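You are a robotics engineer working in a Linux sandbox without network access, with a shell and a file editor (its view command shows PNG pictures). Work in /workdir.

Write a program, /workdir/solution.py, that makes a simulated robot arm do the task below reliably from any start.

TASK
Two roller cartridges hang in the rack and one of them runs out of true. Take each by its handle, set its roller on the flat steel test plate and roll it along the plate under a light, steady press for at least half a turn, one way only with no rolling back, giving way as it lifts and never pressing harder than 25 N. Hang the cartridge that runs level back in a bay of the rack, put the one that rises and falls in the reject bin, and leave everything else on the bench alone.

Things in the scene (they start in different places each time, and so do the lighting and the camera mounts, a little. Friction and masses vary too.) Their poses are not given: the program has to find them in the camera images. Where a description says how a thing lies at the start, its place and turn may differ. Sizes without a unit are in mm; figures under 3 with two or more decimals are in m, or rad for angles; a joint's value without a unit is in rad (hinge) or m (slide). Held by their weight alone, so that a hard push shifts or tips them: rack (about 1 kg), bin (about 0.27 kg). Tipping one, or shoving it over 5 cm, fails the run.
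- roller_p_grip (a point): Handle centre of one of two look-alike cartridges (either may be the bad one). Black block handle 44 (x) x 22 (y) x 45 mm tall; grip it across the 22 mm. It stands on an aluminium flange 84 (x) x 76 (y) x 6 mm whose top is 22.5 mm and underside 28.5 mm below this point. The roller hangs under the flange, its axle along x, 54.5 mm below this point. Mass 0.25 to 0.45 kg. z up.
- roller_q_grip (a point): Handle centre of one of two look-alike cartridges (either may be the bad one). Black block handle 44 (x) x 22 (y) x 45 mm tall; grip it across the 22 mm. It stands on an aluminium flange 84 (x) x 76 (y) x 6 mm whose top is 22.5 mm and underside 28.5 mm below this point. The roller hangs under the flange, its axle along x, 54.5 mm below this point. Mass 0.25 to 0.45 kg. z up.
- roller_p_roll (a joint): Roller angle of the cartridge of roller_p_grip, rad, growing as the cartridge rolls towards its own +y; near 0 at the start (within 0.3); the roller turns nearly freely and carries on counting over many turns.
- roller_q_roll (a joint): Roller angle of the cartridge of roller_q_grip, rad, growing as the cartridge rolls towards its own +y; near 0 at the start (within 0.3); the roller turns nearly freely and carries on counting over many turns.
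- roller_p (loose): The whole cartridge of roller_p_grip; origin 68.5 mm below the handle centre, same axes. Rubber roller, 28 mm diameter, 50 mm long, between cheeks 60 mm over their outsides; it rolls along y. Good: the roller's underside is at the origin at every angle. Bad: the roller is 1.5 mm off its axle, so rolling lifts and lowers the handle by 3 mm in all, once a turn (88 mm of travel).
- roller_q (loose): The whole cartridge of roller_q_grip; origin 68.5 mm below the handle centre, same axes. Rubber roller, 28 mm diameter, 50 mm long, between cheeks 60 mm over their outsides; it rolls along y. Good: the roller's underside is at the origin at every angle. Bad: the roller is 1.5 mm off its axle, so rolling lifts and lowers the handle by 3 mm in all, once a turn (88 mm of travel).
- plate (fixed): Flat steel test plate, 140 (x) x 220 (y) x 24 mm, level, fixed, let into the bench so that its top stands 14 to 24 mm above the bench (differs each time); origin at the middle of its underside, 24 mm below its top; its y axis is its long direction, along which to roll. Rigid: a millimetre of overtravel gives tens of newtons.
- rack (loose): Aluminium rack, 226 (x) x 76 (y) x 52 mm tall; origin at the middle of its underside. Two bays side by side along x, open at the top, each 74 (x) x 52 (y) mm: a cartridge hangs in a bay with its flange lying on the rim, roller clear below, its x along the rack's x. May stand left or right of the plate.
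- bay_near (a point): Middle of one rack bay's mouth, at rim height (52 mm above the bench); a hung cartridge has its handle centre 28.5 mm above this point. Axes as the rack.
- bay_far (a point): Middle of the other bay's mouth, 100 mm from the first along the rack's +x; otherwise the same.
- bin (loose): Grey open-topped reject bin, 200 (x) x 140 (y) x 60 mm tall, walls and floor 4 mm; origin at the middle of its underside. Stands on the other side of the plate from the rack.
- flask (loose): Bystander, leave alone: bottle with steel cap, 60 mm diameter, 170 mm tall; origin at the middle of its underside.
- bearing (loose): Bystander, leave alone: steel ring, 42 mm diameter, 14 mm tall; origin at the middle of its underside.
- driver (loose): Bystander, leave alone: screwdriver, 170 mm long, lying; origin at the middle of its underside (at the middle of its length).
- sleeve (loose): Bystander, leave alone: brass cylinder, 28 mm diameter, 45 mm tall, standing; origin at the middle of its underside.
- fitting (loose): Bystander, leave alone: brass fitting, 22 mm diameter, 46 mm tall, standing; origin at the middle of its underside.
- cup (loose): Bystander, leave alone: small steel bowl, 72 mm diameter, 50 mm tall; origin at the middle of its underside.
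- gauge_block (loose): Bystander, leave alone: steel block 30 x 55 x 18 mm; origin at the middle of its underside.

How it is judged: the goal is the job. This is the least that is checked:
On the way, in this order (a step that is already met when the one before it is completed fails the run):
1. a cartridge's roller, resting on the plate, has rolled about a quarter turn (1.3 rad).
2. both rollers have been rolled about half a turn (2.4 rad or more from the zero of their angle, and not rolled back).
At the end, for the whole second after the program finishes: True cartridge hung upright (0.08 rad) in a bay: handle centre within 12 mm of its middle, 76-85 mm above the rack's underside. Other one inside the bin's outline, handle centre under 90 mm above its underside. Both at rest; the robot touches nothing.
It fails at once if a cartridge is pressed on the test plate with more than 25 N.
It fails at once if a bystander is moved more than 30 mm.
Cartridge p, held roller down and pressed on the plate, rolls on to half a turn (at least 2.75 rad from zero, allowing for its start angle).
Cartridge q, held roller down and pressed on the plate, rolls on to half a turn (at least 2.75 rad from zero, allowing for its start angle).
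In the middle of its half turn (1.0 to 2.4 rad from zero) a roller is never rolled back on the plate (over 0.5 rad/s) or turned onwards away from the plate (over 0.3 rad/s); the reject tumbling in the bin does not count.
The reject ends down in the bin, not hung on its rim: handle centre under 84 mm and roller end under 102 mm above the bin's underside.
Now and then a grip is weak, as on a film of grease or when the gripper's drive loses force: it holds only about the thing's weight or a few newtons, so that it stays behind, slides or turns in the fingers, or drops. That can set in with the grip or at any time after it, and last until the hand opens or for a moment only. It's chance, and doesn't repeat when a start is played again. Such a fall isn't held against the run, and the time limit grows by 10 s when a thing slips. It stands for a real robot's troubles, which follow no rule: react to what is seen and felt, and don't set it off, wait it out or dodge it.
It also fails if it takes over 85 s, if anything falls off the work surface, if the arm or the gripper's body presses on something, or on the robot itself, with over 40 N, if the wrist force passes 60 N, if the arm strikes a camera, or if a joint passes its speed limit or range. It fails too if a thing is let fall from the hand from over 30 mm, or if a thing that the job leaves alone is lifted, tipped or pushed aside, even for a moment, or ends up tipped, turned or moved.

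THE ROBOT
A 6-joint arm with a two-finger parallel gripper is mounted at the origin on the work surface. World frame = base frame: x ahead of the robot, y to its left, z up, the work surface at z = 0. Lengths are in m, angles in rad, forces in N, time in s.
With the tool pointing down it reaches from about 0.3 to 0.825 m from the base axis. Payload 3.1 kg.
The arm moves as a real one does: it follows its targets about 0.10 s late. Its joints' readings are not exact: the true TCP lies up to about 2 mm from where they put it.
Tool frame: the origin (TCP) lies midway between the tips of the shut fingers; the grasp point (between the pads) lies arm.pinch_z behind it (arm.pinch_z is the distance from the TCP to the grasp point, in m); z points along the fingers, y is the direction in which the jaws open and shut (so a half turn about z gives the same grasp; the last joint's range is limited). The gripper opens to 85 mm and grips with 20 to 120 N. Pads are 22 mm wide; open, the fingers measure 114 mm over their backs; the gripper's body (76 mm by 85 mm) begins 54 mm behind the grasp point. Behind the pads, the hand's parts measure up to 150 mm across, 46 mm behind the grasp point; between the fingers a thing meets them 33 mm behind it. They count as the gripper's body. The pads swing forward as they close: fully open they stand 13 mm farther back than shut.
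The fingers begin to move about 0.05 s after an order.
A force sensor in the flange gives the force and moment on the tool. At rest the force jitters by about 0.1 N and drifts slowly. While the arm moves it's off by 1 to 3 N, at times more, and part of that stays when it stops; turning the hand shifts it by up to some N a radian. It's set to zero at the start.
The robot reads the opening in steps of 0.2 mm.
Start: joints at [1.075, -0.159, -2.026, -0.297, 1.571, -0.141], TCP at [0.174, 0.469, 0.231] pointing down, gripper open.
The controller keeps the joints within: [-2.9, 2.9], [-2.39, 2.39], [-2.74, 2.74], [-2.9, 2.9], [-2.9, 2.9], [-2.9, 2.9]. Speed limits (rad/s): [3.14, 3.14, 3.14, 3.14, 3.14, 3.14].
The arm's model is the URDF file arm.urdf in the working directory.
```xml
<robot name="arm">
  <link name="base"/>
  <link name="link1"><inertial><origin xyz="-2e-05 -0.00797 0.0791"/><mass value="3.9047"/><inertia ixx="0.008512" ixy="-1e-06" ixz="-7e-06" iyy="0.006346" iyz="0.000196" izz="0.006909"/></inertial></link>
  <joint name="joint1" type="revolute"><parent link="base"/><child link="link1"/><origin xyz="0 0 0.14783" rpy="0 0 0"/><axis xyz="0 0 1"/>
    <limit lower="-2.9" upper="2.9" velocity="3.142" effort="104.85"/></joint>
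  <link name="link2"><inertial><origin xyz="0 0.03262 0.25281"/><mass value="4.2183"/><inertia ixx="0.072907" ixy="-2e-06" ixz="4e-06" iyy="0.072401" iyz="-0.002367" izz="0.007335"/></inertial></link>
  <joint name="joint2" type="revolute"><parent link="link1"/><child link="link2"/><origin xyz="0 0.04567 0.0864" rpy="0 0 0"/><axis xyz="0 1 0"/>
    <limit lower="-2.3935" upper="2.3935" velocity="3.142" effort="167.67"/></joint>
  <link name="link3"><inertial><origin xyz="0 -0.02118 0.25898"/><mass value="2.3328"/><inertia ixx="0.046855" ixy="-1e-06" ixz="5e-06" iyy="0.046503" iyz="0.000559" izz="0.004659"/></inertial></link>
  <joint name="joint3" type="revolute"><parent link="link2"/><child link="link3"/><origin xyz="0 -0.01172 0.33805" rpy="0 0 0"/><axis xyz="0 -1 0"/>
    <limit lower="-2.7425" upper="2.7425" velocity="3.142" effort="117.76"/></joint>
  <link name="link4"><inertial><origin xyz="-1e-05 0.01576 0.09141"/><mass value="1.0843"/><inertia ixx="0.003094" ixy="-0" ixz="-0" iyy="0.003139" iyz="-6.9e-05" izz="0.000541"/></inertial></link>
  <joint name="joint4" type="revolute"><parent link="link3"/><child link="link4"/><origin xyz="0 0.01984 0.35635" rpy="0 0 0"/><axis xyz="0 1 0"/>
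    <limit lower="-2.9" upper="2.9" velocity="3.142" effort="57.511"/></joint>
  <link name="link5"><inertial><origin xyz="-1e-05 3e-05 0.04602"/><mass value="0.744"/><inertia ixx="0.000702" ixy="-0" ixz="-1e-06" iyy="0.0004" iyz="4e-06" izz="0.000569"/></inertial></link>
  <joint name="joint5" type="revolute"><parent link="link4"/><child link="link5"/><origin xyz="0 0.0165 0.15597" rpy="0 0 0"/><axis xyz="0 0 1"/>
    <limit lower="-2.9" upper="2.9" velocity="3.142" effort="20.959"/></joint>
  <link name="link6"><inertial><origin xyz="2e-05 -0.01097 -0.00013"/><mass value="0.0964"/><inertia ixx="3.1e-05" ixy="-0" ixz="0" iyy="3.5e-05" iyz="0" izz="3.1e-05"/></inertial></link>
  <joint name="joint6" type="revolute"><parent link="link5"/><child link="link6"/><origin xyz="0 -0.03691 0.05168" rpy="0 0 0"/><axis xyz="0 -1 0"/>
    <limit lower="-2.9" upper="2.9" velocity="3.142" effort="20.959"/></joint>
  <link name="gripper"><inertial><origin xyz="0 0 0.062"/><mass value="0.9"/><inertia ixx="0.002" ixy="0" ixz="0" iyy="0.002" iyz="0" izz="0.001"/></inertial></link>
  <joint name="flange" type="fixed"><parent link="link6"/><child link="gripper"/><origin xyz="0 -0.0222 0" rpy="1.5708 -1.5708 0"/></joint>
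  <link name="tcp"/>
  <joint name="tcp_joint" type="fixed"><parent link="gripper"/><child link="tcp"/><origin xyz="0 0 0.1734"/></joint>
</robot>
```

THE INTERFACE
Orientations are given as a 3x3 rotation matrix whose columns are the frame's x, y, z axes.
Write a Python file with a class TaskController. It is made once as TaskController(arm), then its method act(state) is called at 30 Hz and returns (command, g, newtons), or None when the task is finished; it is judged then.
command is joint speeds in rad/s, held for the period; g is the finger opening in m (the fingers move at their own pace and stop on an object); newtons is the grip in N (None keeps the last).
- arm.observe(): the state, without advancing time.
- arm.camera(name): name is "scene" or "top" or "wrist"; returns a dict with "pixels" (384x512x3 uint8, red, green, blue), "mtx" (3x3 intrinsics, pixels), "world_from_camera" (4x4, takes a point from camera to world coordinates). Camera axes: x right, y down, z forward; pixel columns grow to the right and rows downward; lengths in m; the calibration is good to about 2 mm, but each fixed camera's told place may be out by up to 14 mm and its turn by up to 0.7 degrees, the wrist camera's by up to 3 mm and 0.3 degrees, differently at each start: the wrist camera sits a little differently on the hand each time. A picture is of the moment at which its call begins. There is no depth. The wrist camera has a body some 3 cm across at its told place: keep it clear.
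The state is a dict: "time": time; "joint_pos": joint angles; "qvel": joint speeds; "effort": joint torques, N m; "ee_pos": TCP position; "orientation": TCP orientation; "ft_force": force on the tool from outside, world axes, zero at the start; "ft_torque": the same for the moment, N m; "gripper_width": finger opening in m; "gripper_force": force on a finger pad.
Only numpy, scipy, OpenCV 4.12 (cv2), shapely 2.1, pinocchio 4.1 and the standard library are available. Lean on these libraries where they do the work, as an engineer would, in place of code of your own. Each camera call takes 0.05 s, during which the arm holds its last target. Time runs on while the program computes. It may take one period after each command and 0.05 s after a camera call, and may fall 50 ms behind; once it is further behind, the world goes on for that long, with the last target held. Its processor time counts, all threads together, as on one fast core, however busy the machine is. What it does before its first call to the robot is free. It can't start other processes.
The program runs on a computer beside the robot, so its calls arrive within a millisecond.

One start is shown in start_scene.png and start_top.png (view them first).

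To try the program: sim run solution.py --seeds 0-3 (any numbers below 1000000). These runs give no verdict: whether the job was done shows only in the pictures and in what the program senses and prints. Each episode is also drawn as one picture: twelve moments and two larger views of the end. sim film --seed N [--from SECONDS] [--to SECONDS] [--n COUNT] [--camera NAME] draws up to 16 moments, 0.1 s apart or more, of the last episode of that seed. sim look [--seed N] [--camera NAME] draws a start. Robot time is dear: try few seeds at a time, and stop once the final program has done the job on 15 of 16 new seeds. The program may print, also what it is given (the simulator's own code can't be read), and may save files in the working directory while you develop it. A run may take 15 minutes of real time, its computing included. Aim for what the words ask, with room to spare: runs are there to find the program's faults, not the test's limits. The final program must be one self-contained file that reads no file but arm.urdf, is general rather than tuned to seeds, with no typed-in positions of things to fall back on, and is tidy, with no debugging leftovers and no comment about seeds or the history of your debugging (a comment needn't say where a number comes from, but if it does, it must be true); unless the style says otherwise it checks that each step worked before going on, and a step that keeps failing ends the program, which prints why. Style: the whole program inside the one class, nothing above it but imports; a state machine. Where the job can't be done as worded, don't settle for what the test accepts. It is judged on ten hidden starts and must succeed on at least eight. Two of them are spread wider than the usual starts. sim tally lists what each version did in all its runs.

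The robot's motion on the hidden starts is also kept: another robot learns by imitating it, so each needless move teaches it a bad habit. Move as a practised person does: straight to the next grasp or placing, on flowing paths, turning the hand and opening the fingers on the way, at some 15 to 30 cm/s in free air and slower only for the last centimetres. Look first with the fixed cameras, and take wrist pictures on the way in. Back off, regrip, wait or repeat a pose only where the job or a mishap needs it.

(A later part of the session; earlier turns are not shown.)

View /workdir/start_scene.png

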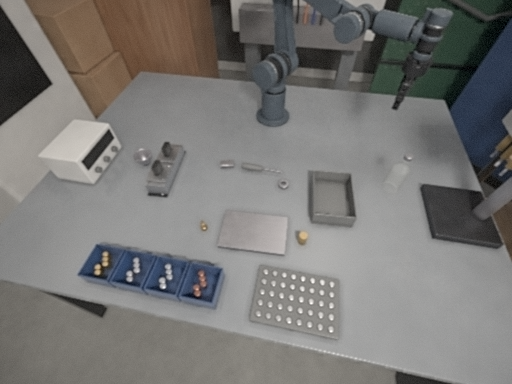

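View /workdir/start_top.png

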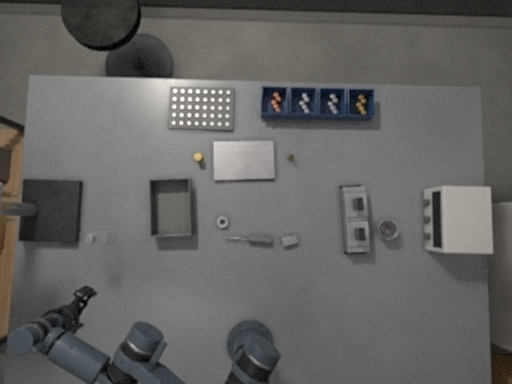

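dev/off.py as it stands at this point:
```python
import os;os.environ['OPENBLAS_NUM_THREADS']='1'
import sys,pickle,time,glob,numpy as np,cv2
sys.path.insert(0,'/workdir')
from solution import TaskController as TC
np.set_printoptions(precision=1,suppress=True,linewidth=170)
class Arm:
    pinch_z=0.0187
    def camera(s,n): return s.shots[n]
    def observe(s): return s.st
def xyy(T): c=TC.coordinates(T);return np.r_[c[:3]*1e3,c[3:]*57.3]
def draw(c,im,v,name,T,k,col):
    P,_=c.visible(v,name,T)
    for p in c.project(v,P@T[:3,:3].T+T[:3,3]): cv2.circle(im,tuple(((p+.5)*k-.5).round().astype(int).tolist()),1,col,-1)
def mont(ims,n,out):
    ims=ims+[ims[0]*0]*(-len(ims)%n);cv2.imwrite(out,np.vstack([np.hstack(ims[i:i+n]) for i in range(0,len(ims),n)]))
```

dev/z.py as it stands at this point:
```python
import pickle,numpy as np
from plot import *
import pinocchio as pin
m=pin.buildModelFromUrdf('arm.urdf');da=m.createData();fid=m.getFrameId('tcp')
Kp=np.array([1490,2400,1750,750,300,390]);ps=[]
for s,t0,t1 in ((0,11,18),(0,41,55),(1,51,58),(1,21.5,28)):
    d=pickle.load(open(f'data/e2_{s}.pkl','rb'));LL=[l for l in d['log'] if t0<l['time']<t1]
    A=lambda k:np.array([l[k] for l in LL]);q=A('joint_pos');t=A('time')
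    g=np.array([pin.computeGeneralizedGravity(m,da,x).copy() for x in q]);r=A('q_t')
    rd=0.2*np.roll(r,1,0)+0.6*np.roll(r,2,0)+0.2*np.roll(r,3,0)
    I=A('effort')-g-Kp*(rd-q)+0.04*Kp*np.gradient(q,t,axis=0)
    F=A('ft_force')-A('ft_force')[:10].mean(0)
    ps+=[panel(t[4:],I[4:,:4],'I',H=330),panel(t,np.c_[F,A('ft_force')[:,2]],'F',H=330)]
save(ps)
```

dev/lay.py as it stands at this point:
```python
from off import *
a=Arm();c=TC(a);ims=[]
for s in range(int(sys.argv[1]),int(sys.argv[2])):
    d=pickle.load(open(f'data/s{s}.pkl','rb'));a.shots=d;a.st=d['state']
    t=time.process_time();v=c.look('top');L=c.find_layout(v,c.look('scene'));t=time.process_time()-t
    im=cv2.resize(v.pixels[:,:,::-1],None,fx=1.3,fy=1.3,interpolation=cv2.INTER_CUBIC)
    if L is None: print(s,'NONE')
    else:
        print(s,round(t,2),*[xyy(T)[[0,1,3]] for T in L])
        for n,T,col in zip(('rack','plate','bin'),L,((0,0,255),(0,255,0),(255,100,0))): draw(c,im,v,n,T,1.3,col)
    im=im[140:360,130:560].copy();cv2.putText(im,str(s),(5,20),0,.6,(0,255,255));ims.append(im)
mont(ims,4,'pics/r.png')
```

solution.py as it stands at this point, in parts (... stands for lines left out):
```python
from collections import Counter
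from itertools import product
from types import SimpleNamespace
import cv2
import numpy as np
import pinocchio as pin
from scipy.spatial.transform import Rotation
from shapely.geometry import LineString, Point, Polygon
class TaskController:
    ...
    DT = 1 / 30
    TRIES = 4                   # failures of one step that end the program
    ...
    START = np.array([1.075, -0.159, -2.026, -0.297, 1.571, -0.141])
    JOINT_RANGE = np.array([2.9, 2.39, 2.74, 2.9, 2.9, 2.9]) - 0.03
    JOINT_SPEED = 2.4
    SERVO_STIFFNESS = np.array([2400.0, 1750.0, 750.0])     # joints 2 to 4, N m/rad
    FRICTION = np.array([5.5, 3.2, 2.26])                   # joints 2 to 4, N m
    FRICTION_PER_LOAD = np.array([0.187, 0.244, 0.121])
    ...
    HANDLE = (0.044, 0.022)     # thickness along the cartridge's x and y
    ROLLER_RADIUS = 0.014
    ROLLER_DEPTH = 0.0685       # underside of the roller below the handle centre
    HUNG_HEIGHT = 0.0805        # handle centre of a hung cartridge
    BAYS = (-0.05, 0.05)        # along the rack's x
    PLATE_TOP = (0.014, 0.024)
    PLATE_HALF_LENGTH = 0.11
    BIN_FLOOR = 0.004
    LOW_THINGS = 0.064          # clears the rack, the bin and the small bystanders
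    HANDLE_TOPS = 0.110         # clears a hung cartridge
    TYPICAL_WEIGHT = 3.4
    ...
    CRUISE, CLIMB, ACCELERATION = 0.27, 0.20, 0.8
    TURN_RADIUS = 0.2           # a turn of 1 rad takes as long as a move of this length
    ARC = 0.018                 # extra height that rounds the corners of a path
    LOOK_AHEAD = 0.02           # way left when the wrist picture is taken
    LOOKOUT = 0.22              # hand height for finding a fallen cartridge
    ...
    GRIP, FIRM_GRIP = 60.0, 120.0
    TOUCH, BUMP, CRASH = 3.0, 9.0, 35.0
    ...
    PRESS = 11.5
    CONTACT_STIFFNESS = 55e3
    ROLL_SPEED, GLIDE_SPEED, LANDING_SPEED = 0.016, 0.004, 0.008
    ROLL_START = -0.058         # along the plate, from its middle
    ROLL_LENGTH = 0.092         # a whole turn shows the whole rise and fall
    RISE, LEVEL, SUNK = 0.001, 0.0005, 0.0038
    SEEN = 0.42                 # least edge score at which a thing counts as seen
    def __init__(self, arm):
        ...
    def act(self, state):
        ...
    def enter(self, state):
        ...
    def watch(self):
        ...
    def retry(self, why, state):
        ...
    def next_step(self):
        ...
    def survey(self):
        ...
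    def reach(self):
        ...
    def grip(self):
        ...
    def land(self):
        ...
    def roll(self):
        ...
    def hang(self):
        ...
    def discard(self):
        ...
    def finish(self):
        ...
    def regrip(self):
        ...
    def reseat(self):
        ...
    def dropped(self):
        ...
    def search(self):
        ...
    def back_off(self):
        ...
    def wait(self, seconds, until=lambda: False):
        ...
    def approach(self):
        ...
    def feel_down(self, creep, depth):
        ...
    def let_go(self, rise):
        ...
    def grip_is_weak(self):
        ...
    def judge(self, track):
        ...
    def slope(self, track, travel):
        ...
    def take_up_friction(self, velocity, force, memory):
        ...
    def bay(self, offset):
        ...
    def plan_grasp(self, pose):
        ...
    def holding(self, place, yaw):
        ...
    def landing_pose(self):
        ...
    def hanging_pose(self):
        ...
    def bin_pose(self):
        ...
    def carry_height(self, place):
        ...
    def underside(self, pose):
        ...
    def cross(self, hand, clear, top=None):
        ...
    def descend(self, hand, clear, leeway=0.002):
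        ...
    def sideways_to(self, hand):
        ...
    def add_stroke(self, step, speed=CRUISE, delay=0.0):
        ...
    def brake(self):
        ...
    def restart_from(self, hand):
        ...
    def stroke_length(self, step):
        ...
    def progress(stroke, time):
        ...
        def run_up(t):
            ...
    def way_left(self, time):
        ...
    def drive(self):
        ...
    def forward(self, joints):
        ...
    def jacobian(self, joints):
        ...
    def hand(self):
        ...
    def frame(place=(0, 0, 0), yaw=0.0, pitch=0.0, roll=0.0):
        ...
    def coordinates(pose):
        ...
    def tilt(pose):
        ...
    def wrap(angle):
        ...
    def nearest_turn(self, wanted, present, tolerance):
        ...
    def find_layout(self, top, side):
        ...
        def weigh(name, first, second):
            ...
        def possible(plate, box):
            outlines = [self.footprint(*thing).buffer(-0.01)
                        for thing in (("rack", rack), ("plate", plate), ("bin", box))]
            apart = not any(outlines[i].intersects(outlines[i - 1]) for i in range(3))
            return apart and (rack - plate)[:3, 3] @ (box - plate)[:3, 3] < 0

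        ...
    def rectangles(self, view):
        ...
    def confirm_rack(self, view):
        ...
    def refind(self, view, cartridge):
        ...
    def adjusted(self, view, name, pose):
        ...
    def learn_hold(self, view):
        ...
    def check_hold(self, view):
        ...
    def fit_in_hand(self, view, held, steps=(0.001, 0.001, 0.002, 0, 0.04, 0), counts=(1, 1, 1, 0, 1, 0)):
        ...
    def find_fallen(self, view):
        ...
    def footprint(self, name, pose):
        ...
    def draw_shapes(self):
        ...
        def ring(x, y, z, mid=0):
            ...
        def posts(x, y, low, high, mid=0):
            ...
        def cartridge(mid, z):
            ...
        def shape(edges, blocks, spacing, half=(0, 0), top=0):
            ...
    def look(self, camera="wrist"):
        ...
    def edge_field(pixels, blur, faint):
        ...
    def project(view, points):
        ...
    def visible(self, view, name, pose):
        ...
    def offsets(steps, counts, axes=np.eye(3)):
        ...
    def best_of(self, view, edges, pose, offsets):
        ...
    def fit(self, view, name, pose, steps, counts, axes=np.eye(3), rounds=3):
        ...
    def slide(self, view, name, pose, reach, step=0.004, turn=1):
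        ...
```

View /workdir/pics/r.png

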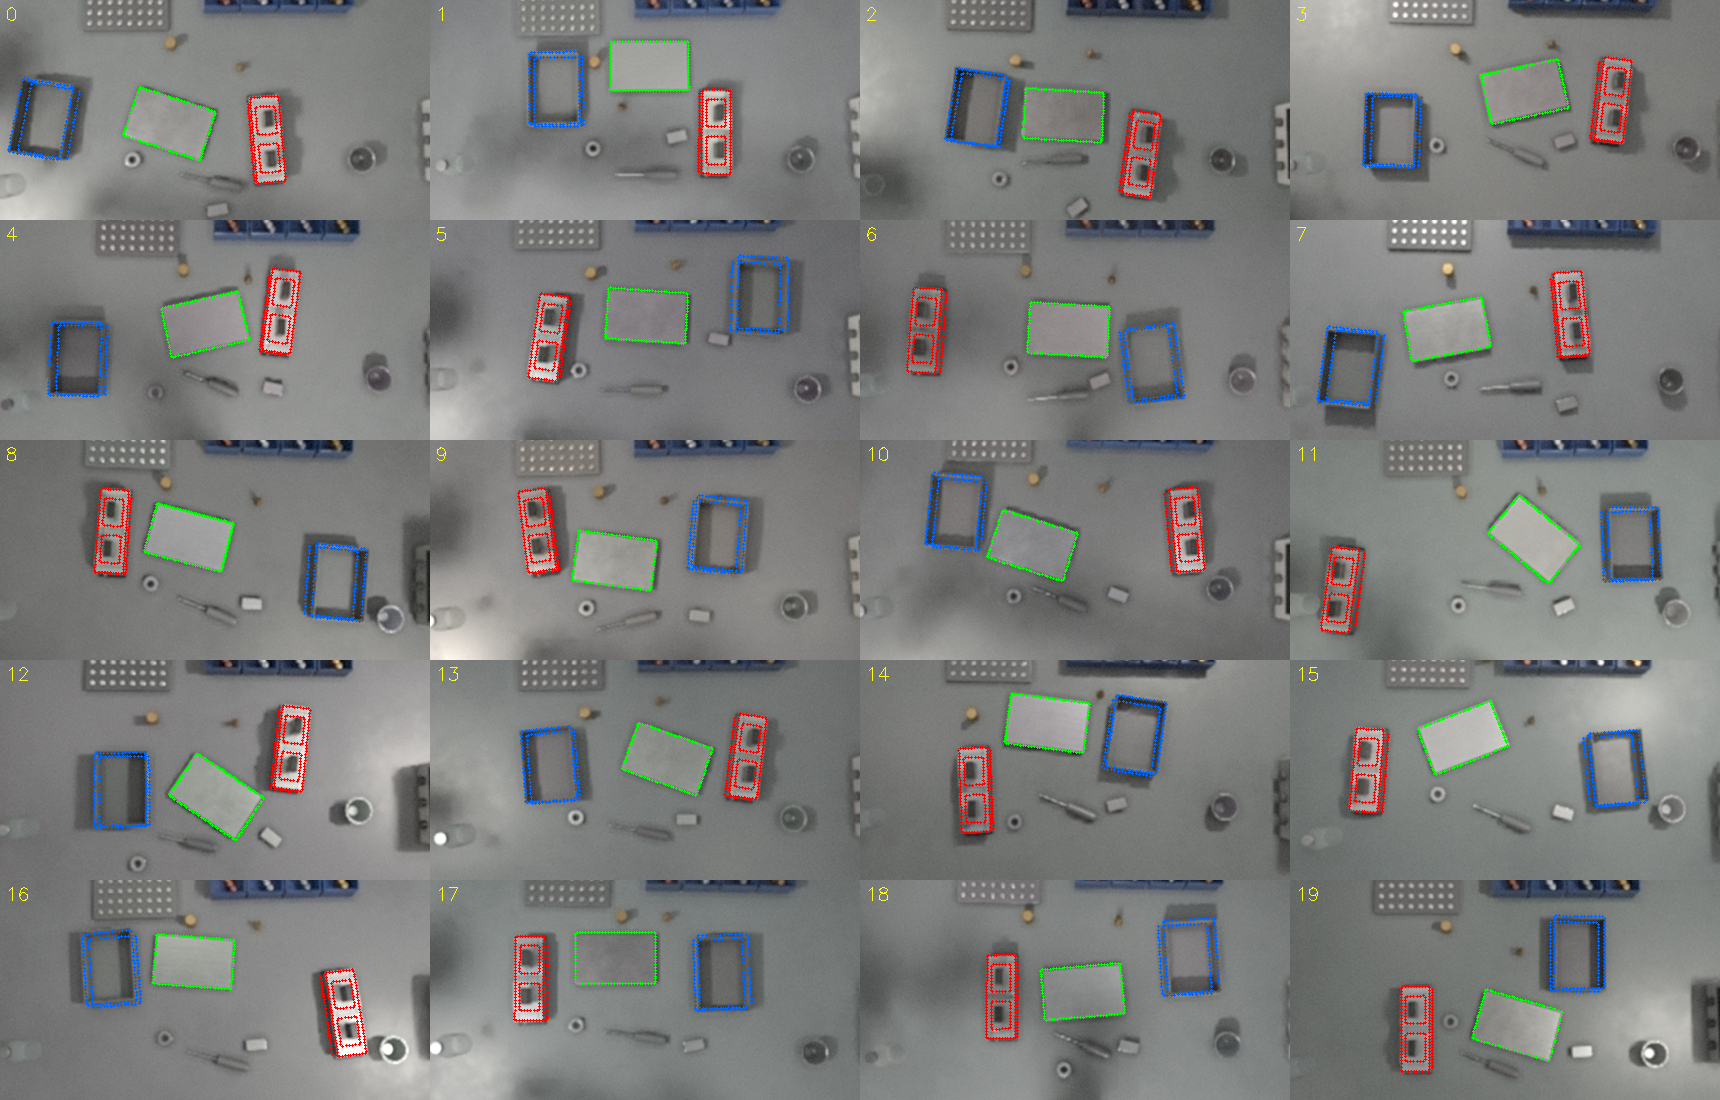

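```bash
cd /workdir; python3 - <<'E'
s=open('solution.py').read()
s=s.replace("return apart and (rack - plate)[:3, 3] @ (box - plate)[:3, 3] < 0","return apart and (rack - plate)[1, 3] * (box - plate)[1, 3] < 0")
open('solution.py','w').write(s)
E
cat > dev/z.py <<'E'
from off import *
from types import SimpleNamespace as NS
ims=[]
for s in (0,1):
    a=Arm();c=TC(a);d=pickle.load(open(f'data/e2_{s}.pkl','rb'));P=d['pics']
    def view(i):
        a.st,shot=P[i];a.shots={'wrist':shot};return c.look()
    for k,(i0,rest) in enumerate(((1,(2,3,4,5,6)),(8,(9,10,11,12)))):
        if s==1 and k==0: continue
        c.held=None;c.job=NS(pose=d['poses']['C'][k],hung=True)
        t=time.process_time();v=view(i0);c.learn_hold(v);print(s,k,'held',xyy(c.held),'err',xyy(c.sight_error),round(time.process_time()-t,3))
        for i in rest:
            t=time.process_time();v=view(i);ex=np.linalg.inv(c.sight_error)@c.held;c.check_hold(v);t=time.process_time()-t
            p,sc=c.fit_in_hand(v,ex);far,fs=c.fit_in_hand(v,c.frame((0,0,-0.012))@ex,(0.002,0,0.003,0,0.1,0),(4,0,8,0,4,0))
            print('   ',xyy(c.sight_error@p),round(sc,2),xyy(c.sight_error@far),round(fs,2),round(t,3))
            im=v.pixels[:,:,::-1].copy();draw(c,im,v,'cartridge',v.hand@p,1,(0,0,255))
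            if i in (3,10,6):
                n,T=('bin',d['poses']['B']) if i==6 else ('plate',d['poses']['P'])
                t=time.process_time();T2,sc=c.slide(v,n,T,0.021,step=0.003);print('      ',n,xyy(T),xyy(T2),round(sc,2),round(time.process_time()-t,3));draw(c,im,v,n,T2,1,(0,255,0));ims.append(im)
    c.held=None
    for i in (7,14):
        t=time.process_time();v=view(i);T,sc=c.find_fallen(v);print('fallen',xyy(T),round(sc,2),'under',c.underside(T)*1e3,round(time.process_time()-t,2))
        im=v.pixels[:,:,::-1].copy();draw(c,im,v,'cartridge',T,1,(0,0,255));ims.append(im)
mont(ims,4,'pics/r.png')
E
python3 dev/z.py
```

View /workdir/pics/r.png

```text
0 0 held [-1.2 -0.7 -0.1  0.   0.   0. ] err [0.5 0.9 2.5 0.  0.  0. ] 0.035
    [-1.9 -1.  -2.6  0.   0.6 -0. ] 0.73 [-2.4 -0.7 -4.6  0.   0.   0. ] 0.73 0.017
    [-1.3 -2.2 -0.3  0.   1.4 -0. ] 0.67 [-0.4 -1.   3.4  0.   2.  -0. ] 0.65 0.015
       plate [500.4  77.7   0.  -20.    0.    0. ] [495.1  75.5   0.  -18.3   0.    0. ] 0.81 0.003
    [-1.6 -2.  -0.8  0.   0.9 -0. ] 0.62 [-1.3 -2.2 -0.3  0.   1.4 -0. ] 0.61 0.016
    [-1.2 -0.4  1.7  0.   0.6  0. ] 0.67 [-1.3 -2.2 -0.3  0.   1.4  0. ] 0.58 0.014
    [-2.2  0.9  0.2  0.  -2.3  0. ] 0.71 [-0.9 -0.4  2.8  0.  -1.6  0. ] 0.7 0.016
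       bin [515.4 411.9   0.   -5.    0.    0. ] [507.9 409.7   0.   -7.9   0.    0. ] 0.61 0.004
0 1 held [-0.9 -0.  -0.2  0.   0.1 -0. ] err [-0.7 -0.3 -1.5  0.  -2.6  0. ] 0.012
    [-1.  -0.3 -0.2  0.  -0.2  0. ] 0.69 [-0.9 -0.  -0.2  0.   0.1  0. ] 0.68 0.015
    [-1.9 -0.6 -2.3  0.  -0.5  0. ] 0.58 [ -7.2   0.  -31.3   0.  -10.    0. ] 0.56 0.015
       plate [500.4  77.7   0.  -20.    0.    0. ] [495.1  75.5   0.  -18.3   0.    0. ] 0.81 0.003
    [-2.  -0.4 -3.3  0.  -0.8  0. ] 0.67 [-1.9 -0.6 -3.   0.  -0.5  0. ] 0.66 0.018
    [-2.2 -0.4 -4.   0.  -1.1  0. ] 0.7 [-2.1 -0.6 -3.4  0.  -1.2  0. ] 0.69 0.015
fallen [ 536.9  610.9   58.  -178.9   -2.8   55.2] 0.54 under 8.62982029707958 0.65
fallen [491.3  83.9  48.  173.1  -0.4  48.4] 0.72 under -2.3204259843855395 0.64
1 1 held [-1.2  2.1 -0.3  0.   0.1  0. ] err [-0.6 -0.6  0.   0.  -2.3  0. ] 0.02
    [-2.3  1.8 -2.1  0.  -1.6  0. ] 0.66 [-1.4  2.1 -1.1  0.   0.1  0. ] 0.65 0.012
    [-1.8  1.2 -1.8  0.  -3.1  0. ] 0.62 [-3.9  1.8 -5.9  0.  -8.1  0. ] 0.6 0.011
       plate [658.3 -51.9   0.    0.   -0.    0. ] [661.3 -57.2   0.   -0.6   0.    0. ] 0.79 0.002
    [-2.5  1.9 -2.9  0.  -1.6  0. ] 0.65 [-1.8  1.8 -1.7  0.  -0.2  0. ] 0.64 0.013
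    [-2.8  2.1 -4.1  0.  -1.9  0. ] 0.66 [-1.8  1.8 -1.7  0.  -0.2  0. ] 0.64 0.012
fallen [518.1 154.2  42.5  44.7  -1.9 123.9] 0.39 under 20.18012155935597 0.39
fallen [ 585.  -220.2   40.    93.7    9.7   51.6] 0.71 under -13.465172270987535 0.38
```

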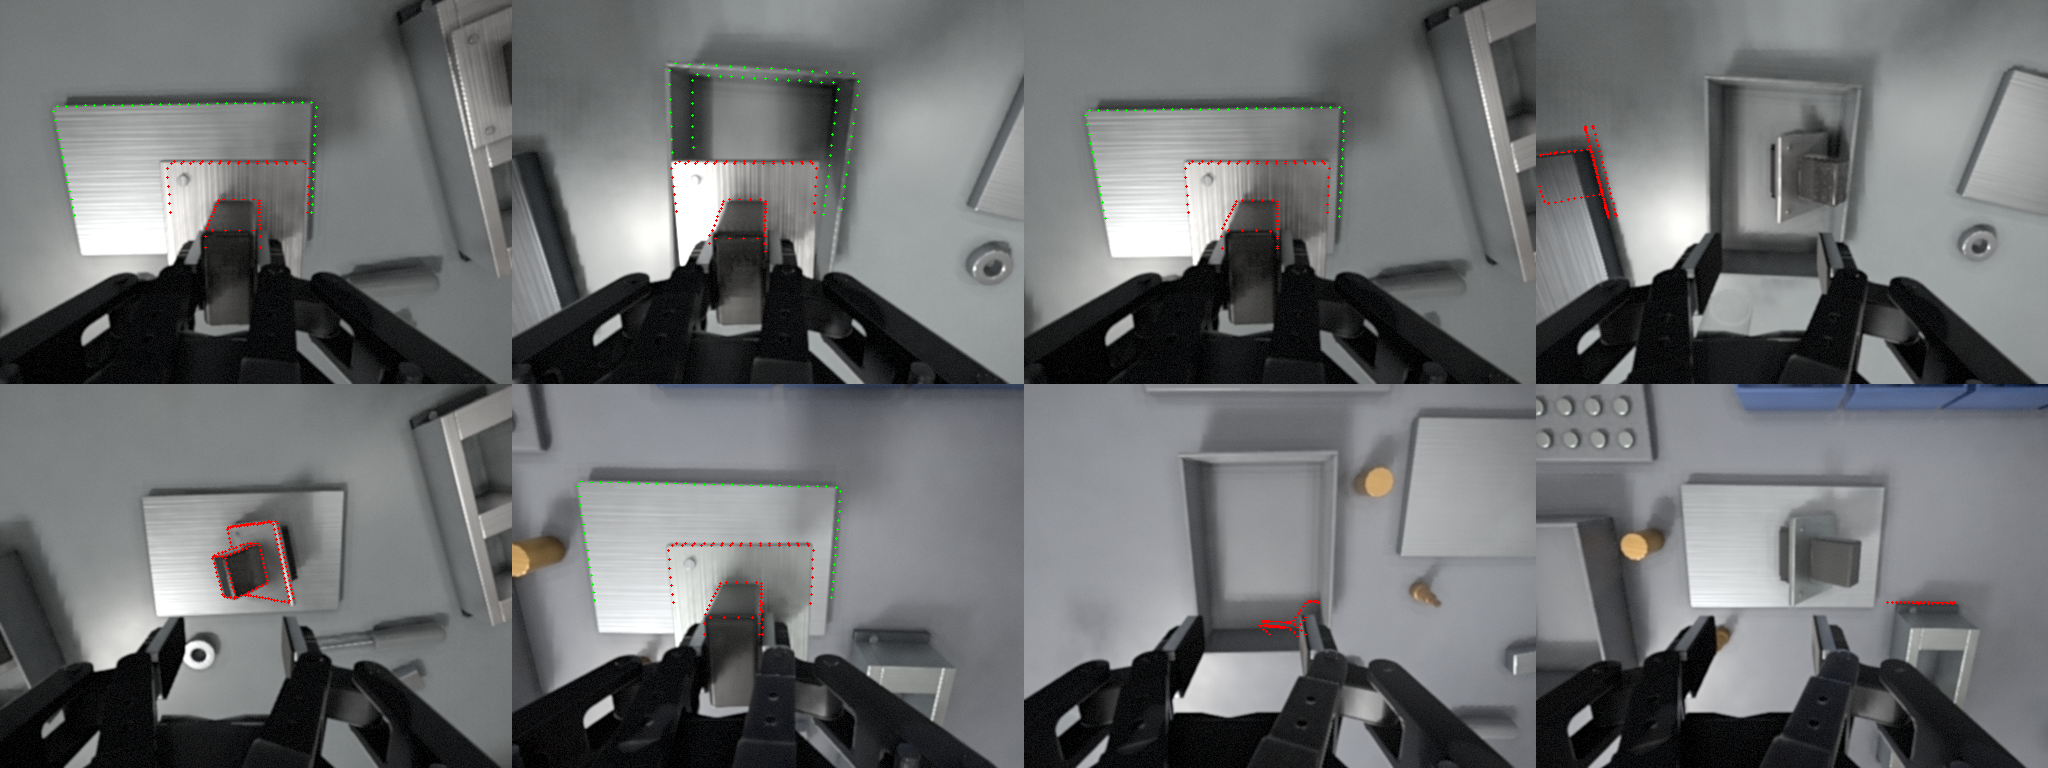

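```bash
cd /workdir; cat > dev/z.py <<'E'
from off import *
ims=[]
for s,i,x,y in ((0,3,130,140),(0,1,130,140),(1,10,130,140),(0,14,160,70),(1,14,200,70),(0,7,170,70)):
    d=pickle.load(open(f'data/e2_{s}.pkl','rb'));im=d['pics'][i][1]['pixels'][y:y+200,x:x+200,::-1]
    im=(255*(im/255.)**0.7).astype(np.uint8)
    ims.append(cv2.resize(im,None,fx=3.3,fy=3.3,interpolation=cv2.INTER_CUBIC))
mont(ims,3,'pics/r.png')
E
python3 dev/z.py
```

View /workdir/pics/r.png

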